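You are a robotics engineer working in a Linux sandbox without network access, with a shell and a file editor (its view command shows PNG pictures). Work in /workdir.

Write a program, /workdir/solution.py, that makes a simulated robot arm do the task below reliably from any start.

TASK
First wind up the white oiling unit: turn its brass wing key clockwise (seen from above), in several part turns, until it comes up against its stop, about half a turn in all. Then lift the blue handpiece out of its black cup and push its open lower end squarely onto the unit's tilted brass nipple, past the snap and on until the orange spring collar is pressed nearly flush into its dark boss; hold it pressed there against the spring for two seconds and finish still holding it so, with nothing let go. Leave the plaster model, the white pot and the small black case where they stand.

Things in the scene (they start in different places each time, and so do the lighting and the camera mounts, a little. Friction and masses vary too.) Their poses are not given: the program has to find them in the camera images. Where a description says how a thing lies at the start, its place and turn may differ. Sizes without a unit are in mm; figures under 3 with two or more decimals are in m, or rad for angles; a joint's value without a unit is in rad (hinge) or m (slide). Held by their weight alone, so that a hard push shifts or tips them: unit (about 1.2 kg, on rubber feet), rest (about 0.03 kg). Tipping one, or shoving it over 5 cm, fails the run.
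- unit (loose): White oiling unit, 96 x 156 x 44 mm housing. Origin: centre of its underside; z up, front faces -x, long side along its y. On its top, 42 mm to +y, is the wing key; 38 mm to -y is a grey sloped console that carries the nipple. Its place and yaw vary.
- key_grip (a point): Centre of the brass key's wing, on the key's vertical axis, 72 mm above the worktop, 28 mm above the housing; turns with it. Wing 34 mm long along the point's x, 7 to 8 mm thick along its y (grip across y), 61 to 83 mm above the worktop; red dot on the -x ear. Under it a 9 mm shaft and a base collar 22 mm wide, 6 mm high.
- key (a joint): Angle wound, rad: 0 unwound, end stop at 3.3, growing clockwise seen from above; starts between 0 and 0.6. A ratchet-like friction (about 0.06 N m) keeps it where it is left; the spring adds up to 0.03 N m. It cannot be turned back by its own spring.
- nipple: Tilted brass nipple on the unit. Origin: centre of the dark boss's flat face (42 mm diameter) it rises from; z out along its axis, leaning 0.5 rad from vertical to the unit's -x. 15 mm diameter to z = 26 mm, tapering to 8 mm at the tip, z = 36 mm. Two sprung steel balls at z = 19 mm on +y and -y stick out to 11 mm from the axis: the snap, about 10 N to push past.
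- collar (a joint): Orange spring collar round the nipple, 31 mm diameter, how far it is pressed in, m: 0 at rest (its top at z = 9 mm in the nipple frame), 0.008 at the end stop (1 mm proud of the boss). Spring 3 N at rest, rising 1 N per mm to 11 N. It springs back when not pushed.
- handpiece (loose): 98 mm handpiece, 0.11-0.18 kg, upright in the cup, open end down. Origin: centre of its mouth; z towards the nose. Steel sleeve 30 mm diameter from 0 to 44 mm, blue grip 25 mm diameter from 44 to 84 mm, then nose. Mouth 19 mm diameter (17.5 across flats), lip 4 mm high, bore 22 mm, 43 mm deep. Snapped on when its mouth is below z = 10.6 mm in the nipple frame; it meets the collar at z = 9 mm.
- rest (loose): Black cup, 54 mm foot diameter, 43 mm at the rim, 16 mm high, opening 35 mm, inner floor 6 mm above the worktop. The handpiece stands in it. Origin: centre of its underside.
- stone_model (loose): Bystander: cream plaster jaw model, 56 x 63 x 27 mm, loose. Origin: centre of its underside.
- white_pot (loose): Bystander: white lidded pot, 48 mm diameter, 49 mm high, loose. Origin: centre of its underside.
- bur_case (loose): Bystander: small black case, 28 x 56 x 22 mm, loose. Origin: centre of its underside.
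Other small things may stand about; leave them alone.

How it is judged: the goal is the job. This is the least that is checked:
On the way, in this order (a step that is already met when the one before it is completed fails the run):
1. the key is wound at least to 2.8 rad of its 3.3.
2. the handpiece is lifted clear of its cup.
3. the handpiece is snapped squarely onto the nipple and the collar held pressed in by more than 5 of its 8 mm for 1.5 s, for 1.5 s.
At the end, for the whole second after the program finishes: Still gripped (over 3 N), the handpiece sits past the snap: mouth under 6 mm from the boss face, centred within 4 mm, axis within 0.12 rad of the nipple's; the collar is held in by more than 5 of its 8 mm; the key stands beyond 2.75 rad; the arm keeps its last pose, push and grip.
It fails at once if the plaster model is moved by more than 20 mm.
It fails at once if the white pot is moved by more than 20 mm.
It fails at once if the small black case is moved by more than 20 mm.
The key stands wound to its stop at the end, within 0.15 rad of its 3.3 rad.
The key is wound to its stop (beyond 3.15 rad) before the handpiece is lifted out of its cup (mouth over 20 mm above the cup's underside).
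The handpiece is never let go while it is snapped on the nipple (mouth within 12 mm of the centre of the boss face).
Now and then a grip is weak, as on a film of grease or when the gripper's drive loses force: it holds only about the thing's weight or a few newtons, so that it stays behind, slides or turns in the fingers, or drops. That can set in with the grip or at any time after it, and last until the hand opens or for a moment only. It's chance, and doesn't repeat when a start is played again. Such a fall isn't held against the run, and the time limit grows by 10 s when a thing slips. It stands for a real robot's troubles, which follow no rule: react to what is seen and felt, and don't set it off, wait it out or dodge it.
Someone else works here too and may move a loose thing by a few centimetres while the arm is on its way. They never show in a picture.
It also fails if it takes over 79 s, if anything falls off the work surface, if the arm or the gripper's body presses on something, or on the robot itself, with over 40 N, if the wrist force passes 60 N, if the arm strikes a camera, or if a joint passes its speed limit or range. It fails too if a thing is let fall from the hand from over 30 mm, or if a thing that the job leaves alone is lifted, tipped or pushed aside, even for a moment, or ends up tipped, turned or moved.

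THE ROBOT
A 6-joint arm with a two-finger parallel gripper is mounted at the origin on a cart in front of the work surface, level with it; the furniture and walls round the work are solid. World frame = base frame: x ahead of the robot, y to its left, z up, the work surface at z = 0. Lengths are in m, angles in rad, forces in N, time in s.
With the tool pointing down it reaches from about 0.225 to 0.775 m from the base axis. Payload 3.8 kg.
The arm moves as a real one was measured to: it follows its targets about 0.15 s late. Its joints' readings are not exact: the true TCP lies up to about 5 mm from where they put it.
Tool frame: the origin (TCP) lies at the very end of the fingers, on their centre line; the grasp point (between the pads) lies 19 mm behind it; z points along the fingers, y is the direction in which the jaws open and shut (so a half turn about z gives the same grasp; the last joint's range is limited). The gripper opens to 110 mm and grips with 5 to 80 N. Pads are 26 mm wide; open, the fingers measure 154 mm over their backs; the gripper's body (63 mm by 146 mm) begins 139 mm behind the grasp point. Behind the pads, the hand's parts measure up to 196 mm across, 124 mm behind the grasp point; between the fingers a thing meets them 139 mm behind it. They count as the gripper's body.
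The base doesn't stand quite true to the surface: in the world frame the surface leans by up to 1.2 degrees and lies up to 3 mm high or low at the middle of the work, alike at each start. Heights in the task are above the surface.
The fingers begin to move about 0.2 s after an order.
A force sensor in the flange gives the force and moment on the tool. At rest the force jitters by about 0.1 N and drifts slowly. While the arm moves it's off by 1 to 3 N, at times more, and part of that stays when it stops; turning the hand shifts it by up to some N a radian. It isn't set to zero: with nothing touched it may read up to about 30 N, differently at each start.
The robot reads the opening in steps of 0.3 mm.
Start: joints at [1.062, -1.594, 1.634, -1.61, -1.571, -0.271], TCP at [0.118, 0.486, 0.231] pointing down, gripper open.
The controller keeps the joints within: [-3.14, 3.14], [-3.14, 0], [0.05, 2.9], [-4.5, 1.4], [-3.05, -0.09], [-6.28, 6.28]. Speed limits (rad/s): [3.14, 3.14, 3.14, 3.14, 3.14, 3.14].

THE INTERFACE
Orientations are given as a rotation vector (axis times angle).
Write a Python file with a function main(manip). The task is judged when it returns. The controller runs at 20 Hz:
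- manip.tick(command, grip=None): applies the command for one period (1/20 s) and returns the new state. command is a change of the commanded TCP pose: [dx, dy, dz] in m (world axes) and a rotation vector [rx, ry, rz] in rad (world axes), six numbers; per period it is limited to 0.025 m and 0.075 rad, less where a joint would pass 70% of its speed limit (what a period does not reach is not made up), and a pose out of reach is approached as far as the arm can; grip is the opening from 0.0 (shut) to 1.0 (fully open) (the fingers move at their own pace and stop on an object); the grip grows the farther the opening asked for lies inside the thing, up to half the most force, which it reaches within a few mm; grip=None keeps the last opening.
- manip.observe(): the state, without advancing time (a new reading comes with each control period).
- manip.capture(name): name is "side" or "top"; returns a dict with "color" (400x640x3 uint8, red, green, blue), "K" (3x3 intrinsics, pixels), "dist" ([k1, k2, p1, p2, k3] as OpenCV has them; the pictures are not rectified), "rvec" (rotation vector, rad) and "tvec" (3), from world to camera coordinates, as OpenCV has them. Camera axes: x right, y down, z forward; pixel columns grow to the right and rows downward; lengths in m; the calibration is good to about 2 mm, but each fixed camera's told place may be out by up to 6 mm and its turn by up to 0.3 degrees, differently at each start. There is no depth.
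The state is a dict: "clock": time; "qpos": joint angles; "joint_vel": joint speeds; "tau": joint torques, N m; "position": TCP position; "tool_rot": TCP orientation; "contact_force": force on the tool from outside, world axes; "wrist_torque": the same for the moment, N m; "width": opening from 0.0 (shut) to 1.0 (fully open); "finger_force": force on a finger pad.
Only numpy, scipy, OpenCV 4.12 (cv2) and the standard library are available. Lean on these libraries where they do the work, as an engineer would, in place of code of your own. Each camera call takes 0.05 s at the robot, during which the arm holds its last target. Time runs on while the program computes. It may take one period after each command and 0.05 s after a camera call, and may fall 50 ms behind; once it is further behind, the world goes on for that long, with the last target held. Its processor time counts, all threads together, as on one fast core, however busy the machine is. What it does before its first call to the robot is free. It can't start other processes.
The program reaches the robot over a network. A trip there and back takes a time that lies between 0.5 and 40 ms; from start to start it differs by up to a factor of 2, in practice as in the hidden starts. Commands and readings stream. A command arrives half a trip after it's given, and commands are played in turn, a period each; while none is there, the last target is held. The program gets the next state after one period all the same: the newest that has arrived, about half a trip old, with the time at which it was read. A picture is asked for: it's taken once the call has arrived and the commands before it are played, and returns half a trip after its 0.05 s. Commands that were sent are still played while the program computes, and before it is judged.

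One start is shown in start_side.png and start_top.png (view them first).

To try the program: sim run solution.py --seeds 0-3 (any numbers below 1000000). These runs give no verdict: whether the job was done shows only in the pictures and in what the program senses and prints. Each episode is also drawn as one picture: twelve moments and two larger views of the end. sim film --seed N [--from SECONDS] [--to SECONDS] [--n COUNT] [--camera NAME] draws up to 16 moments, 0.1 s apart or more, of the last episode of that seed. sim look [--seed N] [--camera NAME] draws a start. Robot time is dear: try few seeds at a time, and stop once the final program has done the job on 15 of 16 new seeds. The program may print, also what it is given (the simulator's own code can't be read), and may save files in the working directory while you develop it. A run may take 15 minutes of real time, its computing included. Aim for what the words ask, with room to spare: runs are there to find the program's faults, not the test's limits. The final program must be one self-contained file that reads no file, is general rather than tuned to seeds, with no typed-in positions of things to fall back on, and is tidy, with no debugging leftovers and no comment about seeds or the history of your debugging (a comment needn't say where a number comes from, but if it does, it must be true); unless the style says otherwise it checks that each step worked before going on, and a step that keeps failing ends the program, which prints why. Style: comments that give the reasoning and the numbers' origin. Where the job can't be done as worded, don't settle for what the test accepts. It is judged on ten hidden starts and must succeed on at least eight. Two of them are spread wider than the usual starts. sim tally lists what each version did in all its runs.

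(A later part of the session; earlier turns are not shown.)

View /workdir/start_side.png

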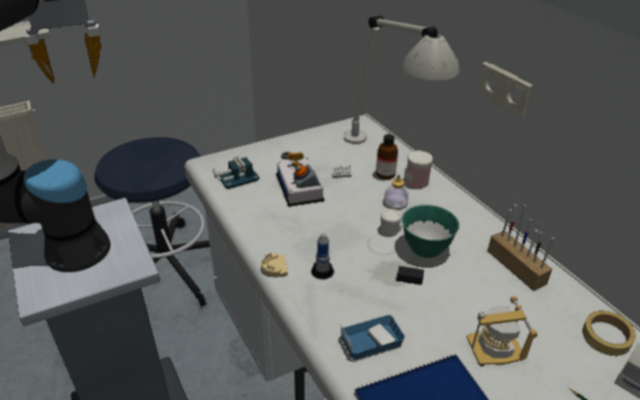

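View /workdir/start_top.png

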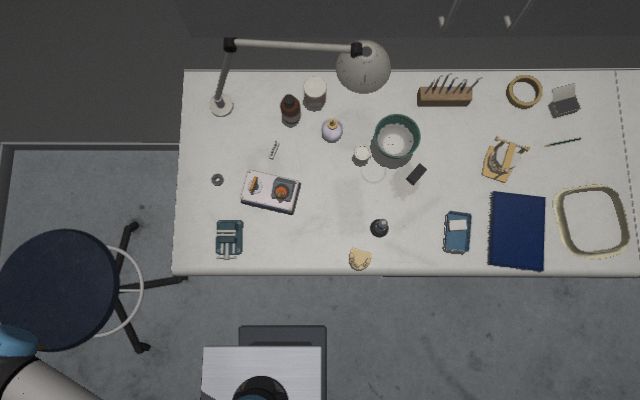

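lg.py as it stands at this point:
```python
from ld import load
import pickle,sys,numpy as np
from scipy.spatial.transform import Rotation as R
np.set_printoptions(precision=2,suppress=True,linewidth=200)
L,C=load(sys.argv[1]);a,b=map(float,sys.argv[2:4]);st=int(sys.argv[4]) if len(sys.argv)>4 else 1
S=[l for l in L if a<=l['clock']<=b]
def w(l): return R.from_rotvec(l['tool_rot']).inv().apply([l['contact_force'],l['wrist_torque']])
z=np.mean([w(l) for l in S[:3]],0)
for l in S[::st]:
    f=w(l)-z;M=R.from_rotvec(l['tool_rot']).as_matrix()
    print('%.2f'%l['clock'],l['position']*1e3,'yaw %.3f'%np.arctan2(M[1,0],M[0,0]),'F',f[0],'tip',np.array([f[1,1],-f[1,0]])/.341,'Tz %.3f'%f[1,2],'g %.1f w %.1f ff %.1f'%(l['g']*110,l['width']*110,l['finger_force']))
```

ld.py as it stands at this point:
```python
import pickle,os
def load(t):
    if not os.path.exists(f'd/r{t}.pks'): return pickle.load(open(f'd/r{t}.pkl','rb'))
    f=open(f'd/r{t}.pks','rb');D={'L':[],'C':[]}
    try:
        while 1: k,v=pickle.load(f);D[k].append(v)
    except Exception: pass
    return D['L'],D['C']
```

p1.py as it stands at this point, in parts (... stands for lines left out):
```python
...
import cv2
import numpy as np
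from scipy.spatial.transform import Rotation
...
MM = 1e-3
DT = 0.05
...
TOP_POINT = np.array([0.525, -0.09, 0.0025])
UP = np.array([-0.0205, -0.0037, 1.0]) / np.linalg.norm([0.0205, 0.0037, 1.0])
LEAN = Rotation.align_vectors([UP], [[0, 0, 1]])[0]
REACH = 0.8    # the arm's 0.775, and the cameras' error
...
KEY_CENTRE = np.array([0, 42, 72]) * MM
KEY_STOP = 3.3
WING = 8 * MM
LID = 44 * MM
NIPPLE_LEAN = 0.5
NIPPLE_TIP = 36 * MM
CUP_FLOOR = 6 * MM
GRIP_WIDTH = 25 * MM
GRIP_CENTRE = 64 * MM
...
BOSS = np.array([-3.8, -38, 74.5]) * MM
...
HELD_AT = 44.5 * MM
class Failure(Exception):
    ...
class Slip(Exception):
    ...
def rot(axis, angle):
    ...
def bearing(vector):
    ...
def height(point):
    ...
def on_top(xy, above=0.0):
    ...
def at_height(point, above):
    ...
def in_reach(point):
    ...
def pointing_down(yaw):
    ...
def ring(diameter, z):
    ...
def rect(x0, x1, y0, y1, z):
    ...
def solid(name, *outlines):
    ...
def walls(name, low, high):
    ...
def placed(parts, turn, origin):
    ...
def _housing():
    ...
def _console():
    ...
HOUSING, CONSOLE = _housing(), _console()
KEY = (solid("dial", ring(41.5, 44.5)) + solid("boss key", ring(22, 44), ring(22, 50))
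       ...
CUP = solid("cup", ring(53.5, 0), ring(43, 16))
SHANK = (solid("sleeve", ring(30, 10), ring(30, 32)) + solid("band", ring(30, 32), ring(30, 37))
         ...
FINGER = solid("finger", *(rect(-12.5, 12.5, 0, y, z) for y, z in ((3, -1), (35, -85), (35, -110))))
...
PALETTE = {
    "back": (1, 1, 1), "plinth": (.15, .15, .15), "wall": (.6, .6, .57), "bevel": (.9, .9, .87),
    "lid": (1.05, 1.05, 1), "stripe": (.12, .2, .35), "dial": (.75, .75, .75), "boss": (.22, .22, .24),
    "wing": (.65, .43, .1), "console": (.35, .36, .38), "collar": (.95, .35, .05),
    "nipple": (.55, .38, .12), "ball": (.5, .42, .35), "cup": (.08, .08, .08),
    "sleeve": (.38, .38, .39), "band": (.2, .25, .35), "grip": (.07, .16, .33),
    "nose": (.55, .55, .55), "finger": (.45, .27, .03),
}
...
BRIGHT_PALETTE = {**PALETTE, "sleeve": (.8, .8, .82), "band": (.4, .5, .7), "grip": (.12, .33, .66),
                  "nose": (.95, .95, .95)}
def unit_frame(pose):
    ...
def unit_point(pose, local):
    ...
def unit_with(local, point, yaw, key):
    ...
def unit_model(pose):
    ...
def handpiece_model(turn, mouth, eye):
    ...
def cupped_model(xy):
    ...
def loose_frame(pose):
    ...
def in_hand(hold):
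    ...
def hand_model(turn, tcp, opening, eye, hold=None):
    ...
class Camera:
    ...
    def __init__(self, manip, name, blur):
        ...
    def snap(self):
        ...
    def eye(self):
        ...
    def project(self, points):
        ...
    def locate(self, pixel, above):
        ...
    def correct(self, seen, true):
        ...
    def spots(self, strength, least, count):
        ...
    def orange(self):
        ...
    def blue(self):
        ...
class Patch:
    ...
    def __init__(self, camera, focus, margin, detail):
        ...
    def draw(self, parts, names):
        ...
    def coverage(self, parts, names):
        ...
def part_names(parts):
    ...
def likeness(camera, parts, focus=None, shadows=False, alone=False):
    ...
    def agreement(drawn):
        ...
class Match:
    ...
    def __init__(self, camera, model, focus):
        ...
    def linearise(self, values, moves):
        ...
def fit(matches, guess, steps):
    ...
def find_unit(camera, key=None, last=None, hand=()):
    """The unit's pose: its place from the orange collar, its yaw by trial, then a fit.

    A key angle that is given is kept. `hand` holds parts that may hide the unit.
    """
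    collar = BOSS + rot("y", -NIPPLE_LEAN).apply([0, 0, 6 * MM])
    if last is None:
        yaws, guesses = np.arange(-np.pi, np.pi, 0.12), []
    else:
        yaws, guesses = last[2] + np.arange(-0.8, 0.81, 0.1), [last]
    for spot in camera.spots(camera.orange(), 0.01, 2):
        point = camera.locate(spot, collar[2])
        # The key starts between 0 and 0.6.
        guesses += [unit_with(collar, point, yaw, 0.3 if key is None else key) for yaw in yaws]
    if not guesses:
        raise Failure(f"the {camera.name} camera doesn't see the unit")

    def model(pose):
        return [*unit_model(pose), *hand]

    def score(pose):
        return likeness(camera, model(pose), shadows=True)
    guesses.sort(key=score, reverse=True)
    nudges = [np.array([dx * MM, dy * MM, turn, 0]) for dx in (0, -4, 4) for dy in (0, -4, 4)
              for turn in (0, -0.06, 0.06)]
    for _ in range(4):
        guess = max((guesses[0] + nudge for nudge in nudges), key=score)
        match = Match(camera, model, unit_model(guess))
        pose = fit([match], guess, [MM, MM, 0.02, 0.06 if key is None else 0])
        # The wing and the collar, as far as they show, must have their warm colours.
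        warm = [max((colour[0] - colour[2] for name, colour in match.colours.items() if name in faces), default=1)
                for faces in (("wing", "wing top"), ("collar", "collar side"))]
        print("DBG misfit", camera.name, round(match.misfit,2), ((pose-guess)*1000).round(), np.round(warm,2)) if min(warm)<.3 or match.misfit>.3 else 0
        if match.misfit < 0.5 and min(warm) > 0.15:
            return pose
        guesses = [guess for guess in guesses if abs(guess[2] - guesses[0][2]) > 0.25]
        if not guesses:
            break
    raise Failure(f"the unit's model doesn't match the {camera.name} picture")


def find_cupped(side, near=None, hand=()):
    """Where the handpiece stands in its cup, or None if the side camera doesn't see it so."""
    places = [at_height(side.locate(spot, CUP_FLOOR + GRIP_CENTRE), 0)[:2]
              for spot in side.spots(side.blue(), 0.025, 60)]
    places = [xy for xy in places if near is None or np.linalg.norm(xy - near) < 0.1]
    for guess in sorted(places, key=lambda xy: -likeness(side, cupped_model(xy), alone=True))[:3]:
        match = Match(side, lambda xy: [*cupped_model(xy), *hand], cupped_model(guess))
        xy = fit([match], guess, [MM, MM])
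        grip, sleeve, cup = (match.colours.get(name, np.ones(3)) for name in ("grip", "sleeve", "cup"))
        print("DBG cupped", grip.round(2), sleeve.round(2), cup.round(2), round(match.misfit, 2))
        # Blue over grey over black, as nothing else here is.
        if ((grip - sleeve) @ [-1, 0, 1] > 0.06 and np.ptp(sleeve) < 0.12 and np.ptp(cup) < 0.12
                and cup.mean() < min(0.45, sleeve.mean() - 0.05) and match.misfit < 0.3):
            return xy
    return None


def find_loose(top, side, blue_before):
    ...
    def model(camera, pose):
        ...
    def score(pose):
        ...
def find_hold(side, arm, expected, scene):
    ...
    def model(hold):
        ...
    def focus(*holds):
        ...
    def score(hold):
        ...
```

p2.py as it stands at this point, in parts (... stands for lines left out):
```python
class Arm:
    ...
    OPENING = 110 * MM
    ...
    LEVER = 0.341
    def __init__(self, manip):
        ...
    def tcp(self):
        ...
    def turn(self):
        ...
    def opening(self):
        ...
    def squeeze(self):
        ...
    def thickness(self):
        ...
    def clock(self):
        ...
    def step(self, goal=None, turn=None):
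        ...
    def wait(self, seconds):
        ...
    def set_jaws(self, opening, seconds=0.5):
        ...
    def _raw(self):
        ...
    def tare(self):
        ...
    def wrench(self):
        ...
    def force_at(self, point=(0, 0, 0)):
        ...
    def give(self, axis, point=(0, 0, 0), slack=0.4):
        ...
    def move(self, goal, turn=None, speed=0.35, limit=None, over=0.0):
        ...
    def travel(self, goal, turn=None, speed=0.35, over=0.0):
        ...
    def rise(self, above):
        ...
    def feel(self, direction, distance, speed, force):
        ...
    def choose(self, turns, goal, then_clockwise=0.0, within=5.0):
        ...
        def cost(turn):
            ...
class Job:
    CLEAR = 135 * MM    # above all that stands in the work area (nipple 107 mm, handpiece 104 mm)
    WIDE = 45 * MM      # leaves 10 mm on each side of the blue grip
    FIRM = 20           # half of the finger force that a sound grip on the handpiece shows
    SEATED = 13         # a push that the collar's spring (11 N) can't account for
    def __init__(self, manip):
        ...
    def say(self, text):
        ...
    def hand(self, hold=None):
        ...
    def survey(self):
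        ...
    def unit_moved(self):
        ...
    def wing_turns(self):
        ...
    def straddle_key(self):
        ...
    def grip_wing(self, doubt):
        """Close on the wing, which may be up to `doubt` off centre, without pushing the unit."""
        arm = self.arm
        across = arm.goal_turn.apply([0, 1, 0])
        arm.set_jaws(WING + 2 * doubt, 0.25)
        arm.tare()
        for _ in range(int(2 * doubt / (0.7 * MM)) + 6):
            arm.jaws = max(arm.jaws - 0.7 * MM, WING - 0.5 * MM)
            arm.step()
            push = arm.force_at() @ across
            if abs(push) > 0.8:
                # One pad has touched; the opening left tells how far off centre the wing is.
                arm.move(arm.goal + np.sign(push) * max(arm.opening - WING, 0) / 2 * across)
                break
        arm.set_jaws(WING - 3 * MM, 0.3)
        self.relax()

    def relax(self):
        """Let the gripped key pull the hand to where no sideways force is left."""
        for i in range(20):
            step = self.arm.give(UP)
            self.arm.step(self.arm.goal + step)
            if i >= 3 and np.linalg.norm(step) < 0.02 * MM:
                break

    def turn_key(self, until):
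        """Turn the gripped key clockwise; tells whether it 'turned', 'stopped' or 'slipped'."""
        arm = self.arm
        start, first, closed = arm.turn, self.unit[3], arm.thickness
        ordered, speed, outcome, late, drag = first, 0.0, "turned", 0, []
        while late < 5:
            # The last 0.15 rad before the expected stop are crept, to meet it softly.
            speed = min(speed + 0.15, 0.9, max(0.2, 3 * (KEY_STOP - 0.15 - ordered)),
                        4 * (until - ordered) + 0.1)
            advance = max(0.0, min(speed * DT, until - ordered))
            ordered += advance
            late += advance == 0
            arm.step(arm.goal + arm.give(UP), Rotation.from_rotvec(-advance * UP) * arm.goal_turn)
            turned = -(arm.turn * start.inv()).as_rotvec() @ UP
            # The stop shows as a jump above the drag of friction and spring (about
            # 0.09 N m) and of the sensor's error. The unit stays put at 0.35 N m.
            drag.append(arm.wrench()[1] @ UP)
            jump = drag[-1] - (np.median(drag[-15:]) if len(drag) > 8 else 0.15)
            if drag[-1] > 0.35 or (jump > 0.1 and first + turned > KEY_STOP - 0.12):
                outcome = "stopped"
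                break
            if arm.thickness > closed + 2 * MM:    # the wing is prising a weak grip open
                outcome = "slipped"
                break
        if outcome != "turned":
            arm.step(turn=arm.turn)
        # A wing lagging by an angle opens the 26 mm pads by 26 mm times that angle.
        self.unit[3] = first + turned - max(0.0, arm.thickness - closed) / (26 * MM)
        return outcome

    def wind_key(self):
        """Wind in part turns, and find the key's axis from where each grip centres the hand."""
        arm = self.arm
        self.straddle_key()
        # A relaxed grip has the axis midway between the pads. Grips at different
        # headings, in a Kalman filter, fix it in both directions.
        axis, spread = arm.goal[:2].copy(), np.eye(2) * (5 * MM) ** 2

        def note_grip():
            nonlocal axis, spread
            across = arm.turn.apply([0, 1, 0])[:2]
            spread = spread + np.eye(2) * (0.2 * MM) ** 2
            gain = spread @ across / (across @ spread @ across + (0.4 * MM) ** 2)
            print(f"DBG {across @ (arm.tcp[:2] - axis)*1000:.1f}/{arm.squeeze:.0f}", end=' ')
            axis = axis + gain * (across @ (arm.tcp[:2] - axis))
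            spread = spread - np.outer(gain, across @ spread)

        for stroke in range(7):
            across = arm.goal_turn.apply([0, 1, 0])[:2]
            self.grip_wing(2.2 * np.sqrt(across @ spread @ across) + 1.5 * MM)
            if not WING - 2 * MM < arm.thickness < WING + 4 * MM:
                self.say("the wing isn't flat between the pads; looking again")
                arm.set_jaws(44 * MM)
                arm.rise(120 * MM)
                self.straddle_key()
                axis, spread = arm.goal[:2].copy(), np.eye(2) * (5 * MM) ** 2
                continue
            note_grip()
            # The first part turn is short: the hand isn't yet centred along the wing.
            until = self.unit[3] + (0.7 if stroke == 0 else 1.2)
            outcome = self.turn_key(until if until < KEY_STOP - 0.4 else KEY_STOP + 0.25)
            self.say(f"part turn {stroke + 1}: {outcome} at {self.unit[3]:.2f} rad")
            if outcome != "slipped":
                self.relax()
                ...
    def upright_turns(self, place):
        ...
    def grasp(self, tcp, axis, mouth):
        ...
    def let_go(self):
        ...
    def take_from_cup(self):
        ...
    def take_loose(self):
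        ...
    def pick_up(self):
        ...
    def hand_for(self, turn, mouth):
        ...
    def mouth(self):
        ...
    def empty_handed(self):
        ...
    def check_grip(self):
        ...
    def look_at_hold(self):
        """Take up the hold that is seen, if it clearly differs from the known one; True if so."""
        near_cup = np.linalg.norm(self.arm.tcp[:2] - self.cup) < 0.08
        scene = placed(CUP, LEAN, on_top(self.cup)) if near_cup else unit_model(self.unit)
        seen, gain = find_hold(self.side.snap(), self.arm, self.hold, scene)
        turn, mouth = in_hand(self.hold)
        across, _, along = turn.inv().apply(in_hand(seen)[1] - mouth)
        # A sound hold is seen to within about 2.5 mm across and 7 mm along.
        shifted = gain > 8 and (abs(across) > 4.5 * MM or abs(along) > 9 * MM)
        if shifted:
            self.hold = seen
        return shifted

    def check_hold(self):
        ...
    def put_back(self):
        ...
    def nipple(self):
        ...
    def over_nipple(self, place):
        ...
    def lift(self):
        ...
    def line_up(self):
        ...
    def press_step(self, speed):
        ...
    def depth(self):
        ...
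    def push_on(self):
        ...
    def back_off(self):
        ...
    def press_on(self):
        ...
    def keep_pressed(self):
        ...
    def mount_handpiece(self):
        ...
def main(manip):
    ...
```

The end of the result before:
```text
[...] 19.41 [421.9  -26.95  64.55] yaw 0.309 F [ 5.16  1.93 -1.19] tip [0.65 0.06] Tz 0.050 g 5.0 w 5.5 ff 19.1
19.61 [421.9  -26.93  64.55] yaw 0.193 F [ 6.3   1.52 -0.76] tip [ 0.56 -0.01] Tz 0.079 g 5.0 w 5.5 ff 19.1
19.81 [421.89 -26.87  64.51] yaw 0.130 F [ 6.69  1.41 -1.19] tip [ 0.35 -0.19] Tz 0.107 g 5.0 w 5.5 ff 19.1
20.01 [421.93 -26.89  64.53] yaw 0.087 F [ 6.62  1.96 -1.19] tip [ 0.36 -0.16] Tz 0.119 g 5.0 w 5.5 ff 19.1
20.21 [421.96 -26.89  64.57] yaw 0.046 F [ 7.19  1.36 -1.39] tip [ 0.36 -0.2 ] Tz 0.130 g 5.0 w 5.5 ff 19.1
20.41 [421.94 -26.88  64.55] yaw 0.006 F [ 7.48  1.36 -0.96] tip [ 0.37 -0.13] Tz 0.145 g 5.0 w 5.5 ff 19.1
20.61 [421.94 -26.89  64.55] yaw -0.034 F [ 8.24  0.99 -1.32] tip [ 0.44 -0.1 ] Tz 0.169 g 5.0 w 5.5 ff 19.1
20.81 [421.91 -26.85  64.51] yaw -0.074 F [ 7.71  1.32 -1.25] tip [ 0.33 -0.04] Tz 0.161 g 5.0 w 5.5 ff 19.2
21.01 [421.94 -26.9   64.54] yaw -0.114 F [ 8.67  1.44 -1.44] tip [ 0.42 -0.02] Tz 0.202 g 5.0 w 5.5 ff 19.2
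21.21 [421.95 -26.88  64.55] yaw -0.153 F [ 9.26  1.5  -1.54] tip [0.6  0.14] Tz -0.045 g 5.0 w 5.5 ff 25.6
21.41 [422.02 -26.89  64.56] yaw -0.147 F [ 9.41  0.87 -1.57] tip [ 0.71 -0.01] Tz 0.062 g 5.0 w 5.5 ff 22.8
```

```bash
cd /workdir; python3 - <<'E'
s=open('p1.py').read()
i=s.index("    for _ in range(4):\n        guess = max((guesses[0]");j=s.index("def find_cupped(")
s=s[:i]+'''    results = []
    for _ in range(4):
        guess = max((guesses[0] + nudge for nudge in nudges), key=score)
        match = Match(camera, model, unit_model(guess))
        pose = fit([match], guess, [MM, MM, 0.02, 0.06 if key is None else 0])
        # The wing and the collar, as far as they show, must have their warm colours.
        warmth = min(max((r - b for name, (r, _, b) in match.colours.items() if name in faces), default=1)
                     for faces in (("wing", "wing top"), ("collar", "collar side")))
        if match.misfit < 0.5 and warmth > 0.15:
            results.append((match.misfit, pose))
        guesses = [other for other in guesses if abs(other[2] - guesses[0][2]) > 0.25]
        # Right poses had misfits of 0.1 to 0.35, wrong ones of 0.33 and more: if in doubt, go on.
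        if not guesses or any(misfit < 0.25 for misfit, _ in results):
            break
    if not results:
        raise Failure(f"the unit's model doesn't match the {camera.name} picture")
    return min(results, key=lambda result: result[0])[1]


'''+s[j:]
open('p1.py','w').write(s)
s=open('p2.py').read()
s=s.replace('''# 0.09 N m) and of the sensor's error. The unit stays put at 0.35 N m.''','''# 0.09 N m) and above the sensor's error, which drifts as the hand turns.''')
s=s.replace("np.median(drag[-15:])","np.median(drag[-11:])").replace("if drag[-1] > 0.35 or (jump > 0.1 and first + turned > KEY_STOP - 0.12):","if jump > (0.1 if first + turned > KEY_STOP - 0.12 else 0.2):")
s=s.replace("def turn_key(self, until):","def turn_key(self, until, pace):").replace("min(speed + 0.15, 0.9, max","min(speed + 0.15, pace, max")
s=s.replace('''            # The first part turn is short: the hand isn't yet centred along the wing.
            until = self.unit[3] + (0.7 if stroke == 0 else 1.2)
            outcome = self.turn_key(until if until < KEY_STOP - 0.4 else KEY_STOP + 0.25)
''','''            # Until the hand is centred along the wing too, it has to follow the key round: go slowly.
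            span, pace = (0.6, 0.45) if np.trace(spread) > (3 * MM) ** 2 else (1.25, 0.9)
            until = self.unit[3] + span
            outcome = self.turn_key(until if until < KEY_STOP - 0.3 else KEY_STOP + 0.25, pace)
''')
s=s.replace('''            axis = axis + gain * (across @ (arm.tcp[:2] - axis))
            spread = spread - np.outer(gain, across @ spread)
''','''            surprise = across @ (arm.tcp[:2] - axis)
            axis = axis + gain * surprise
            # The farther off the hand was, the more it may have nudged the unit.
            spread = spread - np.outer(gain, across @ spread) + np.eye(2) * (0.2 * surprise) ** 2 * turned
''').replace("def note_grip():","def note_grip(turned=False):").replace("self.relax()\n                note_grip()","self.relax()\n                note_grip(turned=True)")
s=s.replace("abs(along) > 9 * MM","abs(along) > 10 * MM").replace("2.5 mm across and 7 mm along","3.5 mm across and 8 mm along").replace("abs(across) > 4.5 * MM","abs(across) > 5 * MM")
open('p2.py','w').write(s)
E
cat > mk.sh <<'E'
# usage: mk.sh name 'condition(j,a)' loose_mm ticks
cat p1.py p2.py > $1.py
cat >> $1.py <<X
_n=[0,False]
def HOOK(j,g):
    a=j.arm
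    if _n[1]: return g
    if _n[0] or ($2):
        if not _n[0]: j.say('HOOK on')
        _n[0]+=1
        if _n[0]>$4 or g>$3/110+.02: _n[1]=True; return g
        return max(g,$3/110)
    return g
X
cat rec.py >> $1.py
E
sh mk.sh hA 'j.hold is not None and a.tcp[1]>j.cup[1]+0.05' 24.95 999
sh mk.sh hB 'j.hold is not None' 24.93 999
sh mk.sh hD 'j.unit is not None and j.unit[3]>1 and a.squeeze>10 and abs(a.state["joint_vel"][5])>.5' 7.8 999
(sim run hA.py --seeds 6; sim run hB.py --seeds 7; sim run hD.py --seeds 8) | grep -v "DBG cupped"
```

```text
seed 6: stopped at 52.23 s: the force at the wrist passed 60 N (52.23 s, 1.86 s of it while the program computed)
  peaks (forces smoothed over 0.04 s; joint_speed as a share of its limit): {'wrist_N': 60.22, 'joint_speed': 0.29}
  printed:
    log 29729
      0.0 s  unit at [ 0.5513 -0.0542 -0.1817  0.4611], handpiece at [ 0.4892 -0.4116]
      3.4 s  DBG unit seen [  0.3   0.6 -11.    0. ]
      6.4 s  DBG lid 0.1
      7.0 s  DBG unit seen [ 0.1  0.8 -4.6  0. ]
    DBG -0.5/18  12.3 s  part turn 1: turned at 1.06 rad
    DBG 1.1/18 DBG 0.0/18  16.7 s  part turn 2: turned at 2.30 rad
    DBG 0.1/19 DBG 0.0/18  21.7 s  part turn 3: stopped at 3.32 rad
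    DBG 0.0/22  23.1 s  DBG felt-seen [ 0.5 -2.3  0. ] unit drift [ 0.4  0.7 -7.8  0. ]
     25.5 s  DBG cup shift 0.6
     28.8 s  DBG shoulder 1.0360033590989697
     29.4 s  DBG grip w 22.0 ff 40.0 F [ 0.2 -0.2 -1.1]
    DBG hold [  0.5  -4.1 -18.6] [-0.3  0.  -4.1] 7.6
     30.2 s  the handpiece is lifted
     31.8 s  HOOK on
     33.1 s  the grip has gone weak
    DBG hold [   0.7   17.5 -129.8] [-5.1  0.  17.2] -86.6
     38.9 s  DBG set down at -6.3
     40.9 s  the handpiece isn't gripped; trying again
    DBG loose 141 [ 0.5454 -0.1714  0.0181  1.2393  1.5005] 244.91617
     46.5 s  the handpiece is at [ 0.545 -0.171  0.018], leaning 1.50 rad
seed 6 drawn, picture: /workdir/pics/film_39_6.png
1 run
seed 7: ran (53.33 s, 1.68 s of it while the program computed)
  peaks (forces smoothed over 0.04 s; joint_speed as a share of its limit): {'wrist_N': 15.52, 'joint_speed': 0.3}
  printed:
    log 16840
      0.0 s  unit at [ 0.5064 -0.1145  0.1251  0.101 ], handpiece at [ 0.4656 -0.4193]
      3.5 s  DBG unit seen [  0.    0.4 -10.5   0. ]
      6.6 s  DBG lid -0.0
      7.2 s  DBG unit seen [-0.3  0.6 -5.5  0. ]
    DBG -2.0/18  12.4 s  part turn 1: turned at 0.70 rad
    DBG 1.7/18 DBG 0.0/18  16.7 s  part turn 2: turned at 1.94 rad
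    DBG 0.2/19 DBG 0.0/18  22.1 s  part turn 3: stopped at 3.32 rad
    DBG -0.0/22  23.5 s  DBG felt-seen [ 2.5 -2.3  0. ] unit drift [  0.    0.4 -12.5   0. ]
     25.7 s  DBG cup shift 1.0
     29.0 s  DBG shoulder 1.0250803501276804
     29.6 s  DBG grip w 22.0 ff 40.1 F [ 0.1 -0.3 -0.5]
     29.6 s  HOOK on
     30.4 s  the grip has gone weak
    DBG hold [  0.7  17.4 -87. ] [-3.1  0.  17.2] 5.8
     33.1 s  DBG set down at -1.0
     35.0 s  DBG cup shift 0.3
     38.3 s  DBG shoulder 0.8637271443933985
     38.9 s  DBG grip w 21.0 ff 40.0 F [ 0.1 -0.2 -0.7]
    DBG hold [  1.7 -12.3 -71.4] [ -1.5   0.  -12.5] -6.3
     39.7 s  the handpiece is lifted
     42.3 s  DBG unit seen [-0.5 -0.6  6.6  0. ]
    DBG hold [   4.2    1.1 -257.8] [-7.1  0.  -0.4] -10.9
     51.9 s  DBG final [ 0.9 -0.4 -0.8] [-0.2 -0.3 14.8]
     51.9 s  done: holding it pressed on with 15 N, gripped with 43 N
seed 7 drawn, picture: /workdir/pics/film_40_7.png
1 run
seed 8: ran (43.88 s, 2.02 s of it while the program computed)
  peaks (forces smoothed over 0.04 s; joint_speed as a share of its limit): {'wrist_N': 18.14, 'joint_speed': 0.34}; upsets: ['unit was moved 16 mm at 3.0 s']
  printed:
    log 01837
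      0.0 s  unit at [ 0.4381 -0.1546 -0.0366  0.3163], handpiece at [ 0.428  -0.4003]
      3.6 s  DBG unit seen [ 8.6 11.9 -8.   0. ]
      3.6 s  the unit has moved to [ 0.4466 -0.1426 -0.0446  0.3163]
      4.5 s  DBG unit seen [0.2 0.3 1.5 0. ]
      7.5 s  DBG lid 0.7
      8.1 s  DBG unit seen [ 0.2  0.8 -0.7  0. ]
    DBG 5.7/17  12.7 s  part turn 1: turned at 0.91 rad
    DBG 0.5/17 DBG -0.0/17  17.0 s  part turn 2: turned at 2.16 rad
    DBG 0.0/17 DBG -0.0/17  19.6 s  HOOK on
     22.7 s  part turn 3: stopped at 3.37 rad
    DBG -0.0/10  24.1 s  DBG felt-seen [2.8 4.8 0.1] unit drift [0.1 0.3 1.2 0. ]
     26.1 s  DBG cup shift 1.5
     29.5 s  DBG shoulder 1.8052712157816024
     30.1 s  DBG grip w 22.0 ff 40.1 F [ 0.1 -0.3 -0.5]
    DBG hold [  1.1  -5.8 -57.7] [-1.4  0.  -5.9] -0.7
     30.9 s  the handpiece is lifted
     33.3 s  DBG unit seen [-0.3 -0.6 13.   0. ]
    DBG hold [  2.3  -3.5 -73.3] [-1.   0.  -3.6] -24.7
     42.5 s  DBG final [ 0.1 -0.5  0.2] [ 0.  -0.  14.1]
     42.5 s  done: holding it pressed on with 14 N, gripped with 40 N
seed 8 drawn, picture: /workdir/pics/film_41_8.png
1 run
```

```bash
cd /workdir; sim film --seed 6 --from 31.5 --to 52.2 --n 16; python3 lg.py 29729 31 52.3 6 | cut -c1-130; python3 - <<'E'
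from ld import *
import numpy as np
L,C=load('29729')
for l in L[-60::6]: print(l['clock'].__round__(2),l['qpos'].round(2),l['contact_force'].round(1))
E
```

View /workdir/pics/film_39_6.png

```text
picture: /workdir/pics/part_1_6.png
31.00 [ 487.25 -414.09  133.66] yaw -0.612 F [ 0.13 -0.22  0.8 ] tip [ 0.02 -0.02] Tz -0.007 g 17.0 w 22.0 ff 40.0
31.30 [ 486.64 -413.72  177.14] yaw -0.612 F [-0.35  0.3  -0.38] tip [0.1 0.3] Tz -0.000 g 17.0 w 22.0 ff 40.0
31.60 [ 494.49 -385.26  179.1 ] yaw -0.578 F [-0.23  1.29  0.34] tip [-0.13  0.41] Tz -0.008 g 17.0 w 22.0 ff 40.0
31.90 [ 508.24 -315.77  177.75] yaw -0.494 F [ 0.5  -0.32 -1.22] tip [-1.14  0.07] Tz -0.003 g 24.9 w 22.0 ff 40.0
32.20 [ 512.85 -228.7   175.9 ] yaw -0.385 F [ 0.29 -1.46 -3.68] tip [-2.02 -0.2 ] Tz -0.020 g 24.9 w 24.9 ff 0.0
32.50 [ 504.18 -149.08  173.75] yaw -0.281 F [ 1.73 -2.   -4.29] tip [-3.05 -0.27] Tz -0.045 g 24.9 w 24.9 ff 0.0
32.80 [491.36 -97.19 172.09] yaw -0.210 F [ 1.72 -3.55 -2.97] tip [-3.77 -0.44] Tz -0.045 g 24.9 w 24.9 ff 0.0
33.10 [487.11 -83.81 171.63] yaw -0.190 F [ 2.38 -2.56 -3.82] tip [-3.75 -0.13] Tz -0.053 g 24.9 w 24.9 ff 0.0
33.40 [488.53 -88.27 172.32] yaw -0.197 F [ 1.26 -3.34 -4.45] tip [-4.   -0.45] Tz -0.038 g 24.9 w 24.9 ff 0.0
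33.70 [ 501.04 -134.4   178.83] yaw -0.261 F [ 0.88 -3.18 -4.51] tip [-3.34 -0.45] Tz -0.000 g 24.9 w 24.9 ff 0.0
34.00 [ 512.3  -220.32  185.41] yaw -0.374 F [ 0.73 -2.56 -4.39] tip [-2.09 -0.28] Tz -0.032 g 24.9 w 24.9 ff 0.0
34.30 [ 507.82 -318.65  185.86] yaw -0.497 F [ 0.54 -0.73 -1.13] tip [-0.9  -0.05] Tz 0.003 g 24.9 w 24.9 ff 0.0
34.60 [ 492.5  -393.06  181.81] yaw -0.587 F [ 0.63  0.38 -1.11] tip [0.03 0.41] Tz -0.001 g 24.9 w 24.9 ff 0.0
34.90 [ 486.7  -413.78  172.15] yaw -0.612 F [-0.   -0.52 -3.37] tip [-0.01  0.13] Tz -0.002 g 24.9 w 24.9 ff 0.0
35.20 [ 487.71 -414.15  116.18] yaw -0.612 F [-0.16 -0.2  -1.92] tip [0.01 0.05] Tz -0.024 g 24.9 w 24.9 ff 0.0
35.50 [ 488.1  -413.67   82.01] yaw -0.612 F [-0.44 -0.48 -1.56] tip [-0.03  0.04] Tz 0.010 g 24.9 w 24.9 ff 0.0
36.17 [ 488.39 -413.9    78.2 ] yaw -0.612 F [-0.32 -0.25 -2.58] tip [-0.01 -0.  ] Tz 0.000 g 24.9 w 24.9 ff 0.0
36.48 [ 488.44 -413.64   67.97] yaw -0.612 F [-0.15  0.15 -1.81] tip [-0.09  0.04] Tz 0.003 g 24.9 w 24.9 ff 0.0
36.77 [ 488.46 -413.76   67.62] yaw -0.612 F [-0.06 -0.07 -1.75] tip [0.01 0.02] Tz -0.003 g 24.9 w 24.9 ff 0.0
37.08 [ 488.53 -413.71   65.31] yaw -0.612 F [-0.3   0.32 -2.18] tip [-0.05  0.03] Tz -0.008 g 24.9 w 24.9 ff 0.0
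37.38 [ 488.6  -413.69   61.71] yaw -0.612 F [ 0.06  0.07 -1.37] tip [0.01 0.01] Tz -0.013 g 24.9 w 24.9 ff 0.0
37.67 [ 488.69 -413.66   58.14] yaw -0.612 F [-0.54  0.03 -2.17] tip [-0.04  0.05] Tz -0.009 g 24.9 w 24.9 ff 0.0
37.98 [ 488.72 -413.68   54.53] yaw -0.612 F [-0.25  0.01 -2.16] tip [-0.03  0.02] Tz -0.004 g 24.9 w 24.9 ff 0.0
38.27 [ 488.8  -413.65   50.93] yaw -0.613 F [-0.09  0.01 -1.67] tip [0.   0.01] Tz -0.010 g 24.9 w 24.9 ff 0.0
38.58 [ 488.86 -413.67   47.32] yaw -0.613 F [-0.44  0.03 -2.18] tip [-0.07  0.03] Tz -0.002 g 24.9 w 24.9 ff 0.0
38.88 [ 488.94 -413.63   44.43] yaw -0.612 F [-0.53 -0.08 -1.86] tip [-0.03  0.03] Tz -0.008 g 24.9 w 24.9 ff 0.0
39.17 [ 488.97 -413.65   44.2 ] yaw -0.612 F [-0.57  0.02 -1.92] tip [-0.02  0.05] Tz -0.004 g 45.0 w 29.8 ff 0.0
39.48 [ 488.95 -413.61   44.18] yaw -0.612 F [-0.61 -0.15 -2.12] tip [-0.06  0.06] Tz 0.004 g 45.0 w 45.0 ff 0.0
39.77 [ 488.46 -413.63   64.93] yaw -0.612 F [-0.11 -0.09 -0.46] tip [ 0.04 -0.  ] Tz -0.007 g 45.0 w 45.0 ff 0.0
40.08 [ 487.93 -414.03  102.41] yaw -0.612 F [-0.14 -0.39 -1.78] tip [-0.07 -0.03] Tz -0.007 g 45.0 w 45.0 ff 0.0
40.38 [ 487.34 -414.11  128.65] yaw -0.612 F [-0.48  0.14 -1.51] tip [-0.02 -0.04] Tz -0.007 g 45.0 w 45.0 ff 0.0
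40.67 [ 487.29 -413.8   125.86] yaw -0.612 F [-0.34  0.21 -1.82] tip [-0.05 -0.01] Tz -0.003 g 45.0 w 45.0 ff 0.0
41.05 [ 487.32 -413.76  122.63] yaw -0.612 F [-0.23 -0.3  -1.82] tip [-0.05 -0.05] Tz 0.008 g 45.0 w 45.0 ff 0.0
41.35 [ 487.35 -413.74  122.63] yaw -0.612 F [-0.55  0.22 -1.48] tip [-0.06 -0.03] Tz 0.002 g 45.0 w 45.0 ff 0.0
41.65 [ 487.09 -413.62  125.98] yaw -0.612 F [ 0.36  0.54 -0.56] tip [0.01 0.  ] Tz -0.025 g 45.0 w 45.0 ff 0.0
41.95 [ 486.62 -414.16  167.  ] yaw -0.612 F [-0.12  0.18 -1.83] tip [-0.02 -0.05] Tz -0.016 g 45.0 w 45.0 ff 0.0
42.25 [ 491.36 -406.26  182.6 ] yaw -0.598 F [-0.61  0.43 -1.84] tip [-0.05  0.54] Tz -0.002 g 45.0 w 45.0 ff 0.0
42.55 [ 521.69 -355.26  185.11] yaw -0.505 F [ 0.15  0.06 -0.89] tip [0.14 0.37] Tz -0.008 g 45.0 w 45.0 ff 0.0
42.85 [ 563.9  -256.75  189.18] yaw -0.334 F [ 1.09 -1.2  -0.95] tip [0.2  0.17] Tz 0.026 g 45.0 w 45.0 ff 0.0
43.15 [ 592.13 -119.96  194.62] yaw -0.105 F [ 1.87 -2.87 -1.42] tip [ 0.36 -0.23] Tz 0.034 g 45.0 w 45.0 ff 0.0
43.45 [585.3   29.02 200.59] yaw 0.161 F [ 3.44 -4.62 -0.84] tip [ 0.51 -0.47] Tz 0.009 g 45.0 w 45.0 ff 0.0
43.75 [537.46 170.56 206.75] yaw 0.444 F [ 3.89 -5.89 -1.12] tip [ 0.62 -0.57] Tz -0.003 g 45.0 w 45.0 ff 0.0
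44.05 [451.5  292.57 213.14] yaw 0.725 F [ 6.23 -4.83 -0.96] tip [ 0.76 -0.78] Tz -0.019 g 45.0 w 45.0 ff 0.0
44.35 [343.54 380.7  219.31] yaw 0.984 F [ 6.34 -6.95 -1.09] tip [ 0.75 -0.92] Tz -0.067 g 45.0 w 45.0 ff 0.0
44.65 [241.28 429.34 224.45] yaw 1.199 F [ 8.89 -6.12 -0.94] tip [ 0.75 -1.06] Tz -0.091 g 45.0 w 45.0 ff 0.0
44.95 [165.53 449.19 228.05] yaw 1.351 F [ 8.85 -6.66 -1.86] tip [ 0.72 -1.09] Tz -0.149 g 45.0 w 45.0 ff 0.0
45.25 [130.84 454.22 229.71] yaw 1.420 F [ 8.69 -5.48 -1.75] tip [ 0.71 -1.07] Tz -0.157 g 45.0 w 45.0 ff 0.0
45.55 [127.88 454.47 229.77] yaw 1.426 F [ 9.05 -4.94 -2.03] tip [ 0.69 -0.76] Tz -0.162 g 45.0 w 45.0 ff 0.0
45.85 [127.78 454.63 229.8 ] yaw 1.426 F [ 8.54 -4.56 -1.83] tip [ 0.6  -0.63] Tz -0.154 g 45.0 w 45.0 ff 0.0
46.15 [121.53 474.63 230.81] yaw 1.426 F [ 9.59 -5.39 -2.09] tip [ 0.82 -0.81] Tz -0.130 g 45.0 w 45.0 ff 0.0
46.45 [117.9  485.63 231.16] yaw 1.426 F [ 8.36 -5.09 -1.82] tip [ 0.73 -0.77] Tz -0.138 g 45.0 w 45.0 ff 0.0
47.56 [126.3  484.58 230.27] yaw 1.424 F [ 9.47 -6.32 -1.72] tip [ 0.72 -1.2 ] Tz -0.152 g 45.0 w 45.0 ff 0.0
47.86 [178.56 473.01 224.01] yaw 1.407 F [ 8.89 -5.58 -1.99] tip [ 1.07 -1.32] Tz -0.130 g 45.0 w 45.0 ff 0.0
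48.16 [268.67 438.38 212.81] yaw 1.376 F [ 9.3  -6.13 -3.69] tip [ 1.7  -1.43] Tz -0.143 g 45.0 w 45.0 ff 0.0
48.46 [374.15 368.55 198.36] yaw 1.334 F [ 9.4  -5.63 -2.34] tip [ 2.41 -1.45] Tz -0.129 g 45.0 w 45.0 ff 0.0
48.76 [469.19 262.02 182.39] yaw 1.290 F [ 8.87 -5.94 -3.6 ] tip [ 3.11 -1.28] Tz -0.111 g 45.0 w 45.0 ff 0.0
49.06 [533.08 133.1  166.76] yaw 1.254 F [ 7.58 -5.43 -3.83] tip [ 3.67 -1.03] Tz -0.107 g 45.0 w 45.0 ff 0.0
49.36 [559.91   7.16 153.07] yaw 1.234 F [ 6.84 -4.65 -2.88] tip [ 4.12 -0.84] Tz -0.085 g 45.0 w 45.0 ff 0.0
49.66 [560.63 -88.84 143.05] yaw 1.228 F [ 5.25 -5.27 -2.2 ] tip [ 4.25 -0.63] Tz -0.081 g 45.0 w 45.0 ff 0.0
49.96 [ 555.31 -133.7   138.36] yaw 1.228 F [ 5.74 -5.41 -1.91] tip [ 4.42 -0.58] Tz -0.071 g 45.0 w 45.0 ff 0.0
50.26 [ 554.77 -137.58  137.9 ] yaw 1.228 F [ 6.23 -5.97 -2.68] tip [ 4.62 -0.7 ] Tz -0.079 g 45.0 w 45.0 ff 0.0
50.56 [ 555.62 -137.6   110.13] yaw 1.228 F [ 5.33 -5.29 -3.76] tip [ 4.57 -0.62] Tz -0.062 g 45.0 w 45.0 ff 0.0
50.86 [ 557.62 -139.72   77.07] yaw 1.224 F [-18.19   7.05 -19.34] tip [-15.74   7.9 ] Tz -1.017 g 45.0 w 45.0 ff 15.3
51.16 [ 558.12 -140.62   75.63] yaw 1.222 F [-21.73   7.84 -19.5 ] tip [-19.31   8.77] Tz -1.185 g 45.0 w 45.0 ff 17.0
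51.46 [ 558.05 -140.47   75.4 ] yaw 1.223 F [-25.23   9.29 -21.76] tip [-21.94   9.94] Tz -1.326 g 45.0 w 45.0 ff 18.8
51.76 [ 557.43 -139.82   74.11] yaw 1.224 F [-41.26  16.86 -28.8 ] tip [-35.86  15.6 ] Tz -1.951 g 45.0 w 44.6 ff 27.6
52.06 [ 557.39 -139.8    74.09] yaw 1.224 F [-41.85  17.16 -29.31] tip [-36.42  15.77] Tz -1.981 g 45.0 w 44.6 ff 27.9
49.26 [ 0.12 -1.3   1.56 -1.71 -2.04  2.03] [-6.   0.2  3.1]
49.56 [-0.04 -1.27  1.58 -1.77 -2.11  1.89] [-6.9 -1.8  3.7]
49.86 [-0.13 -1.26  1.61 -1.81 -2.15  1.81] [-6.  -1.   3.6]
50.16 [-0.15 -1.26  1.61 -1.82 -2.15  1.79] [-7.2 -0.1  3.8]
50.46 [-0.15 -1.25  1.63 -1.85 -2.15  1.79] [-7.4 -0.4  5.4]
50.76 [-0.15 -1.2   1.69 -1.96 -2.15  1.79] [-3.1 -6.4 16. ]
51.06 [-0.15 -1.19  1.7  -1.98 -2.16  1.79] [  0.5 -17.4  33.7]
51.36 [-0.15 -1.19  1.7  -1.98 -2.16  1.79] [  0.5 -17.3  34. ]
51.66 [-0.15 -1.19  1.7  -1.98 -2.16  1.79] [  4.7 -29.6  51.2]
51.96 [-0.15 -1.19  1.7  -1.98 -2.16  1.79] [  5.3 -30.9  53.1]
```

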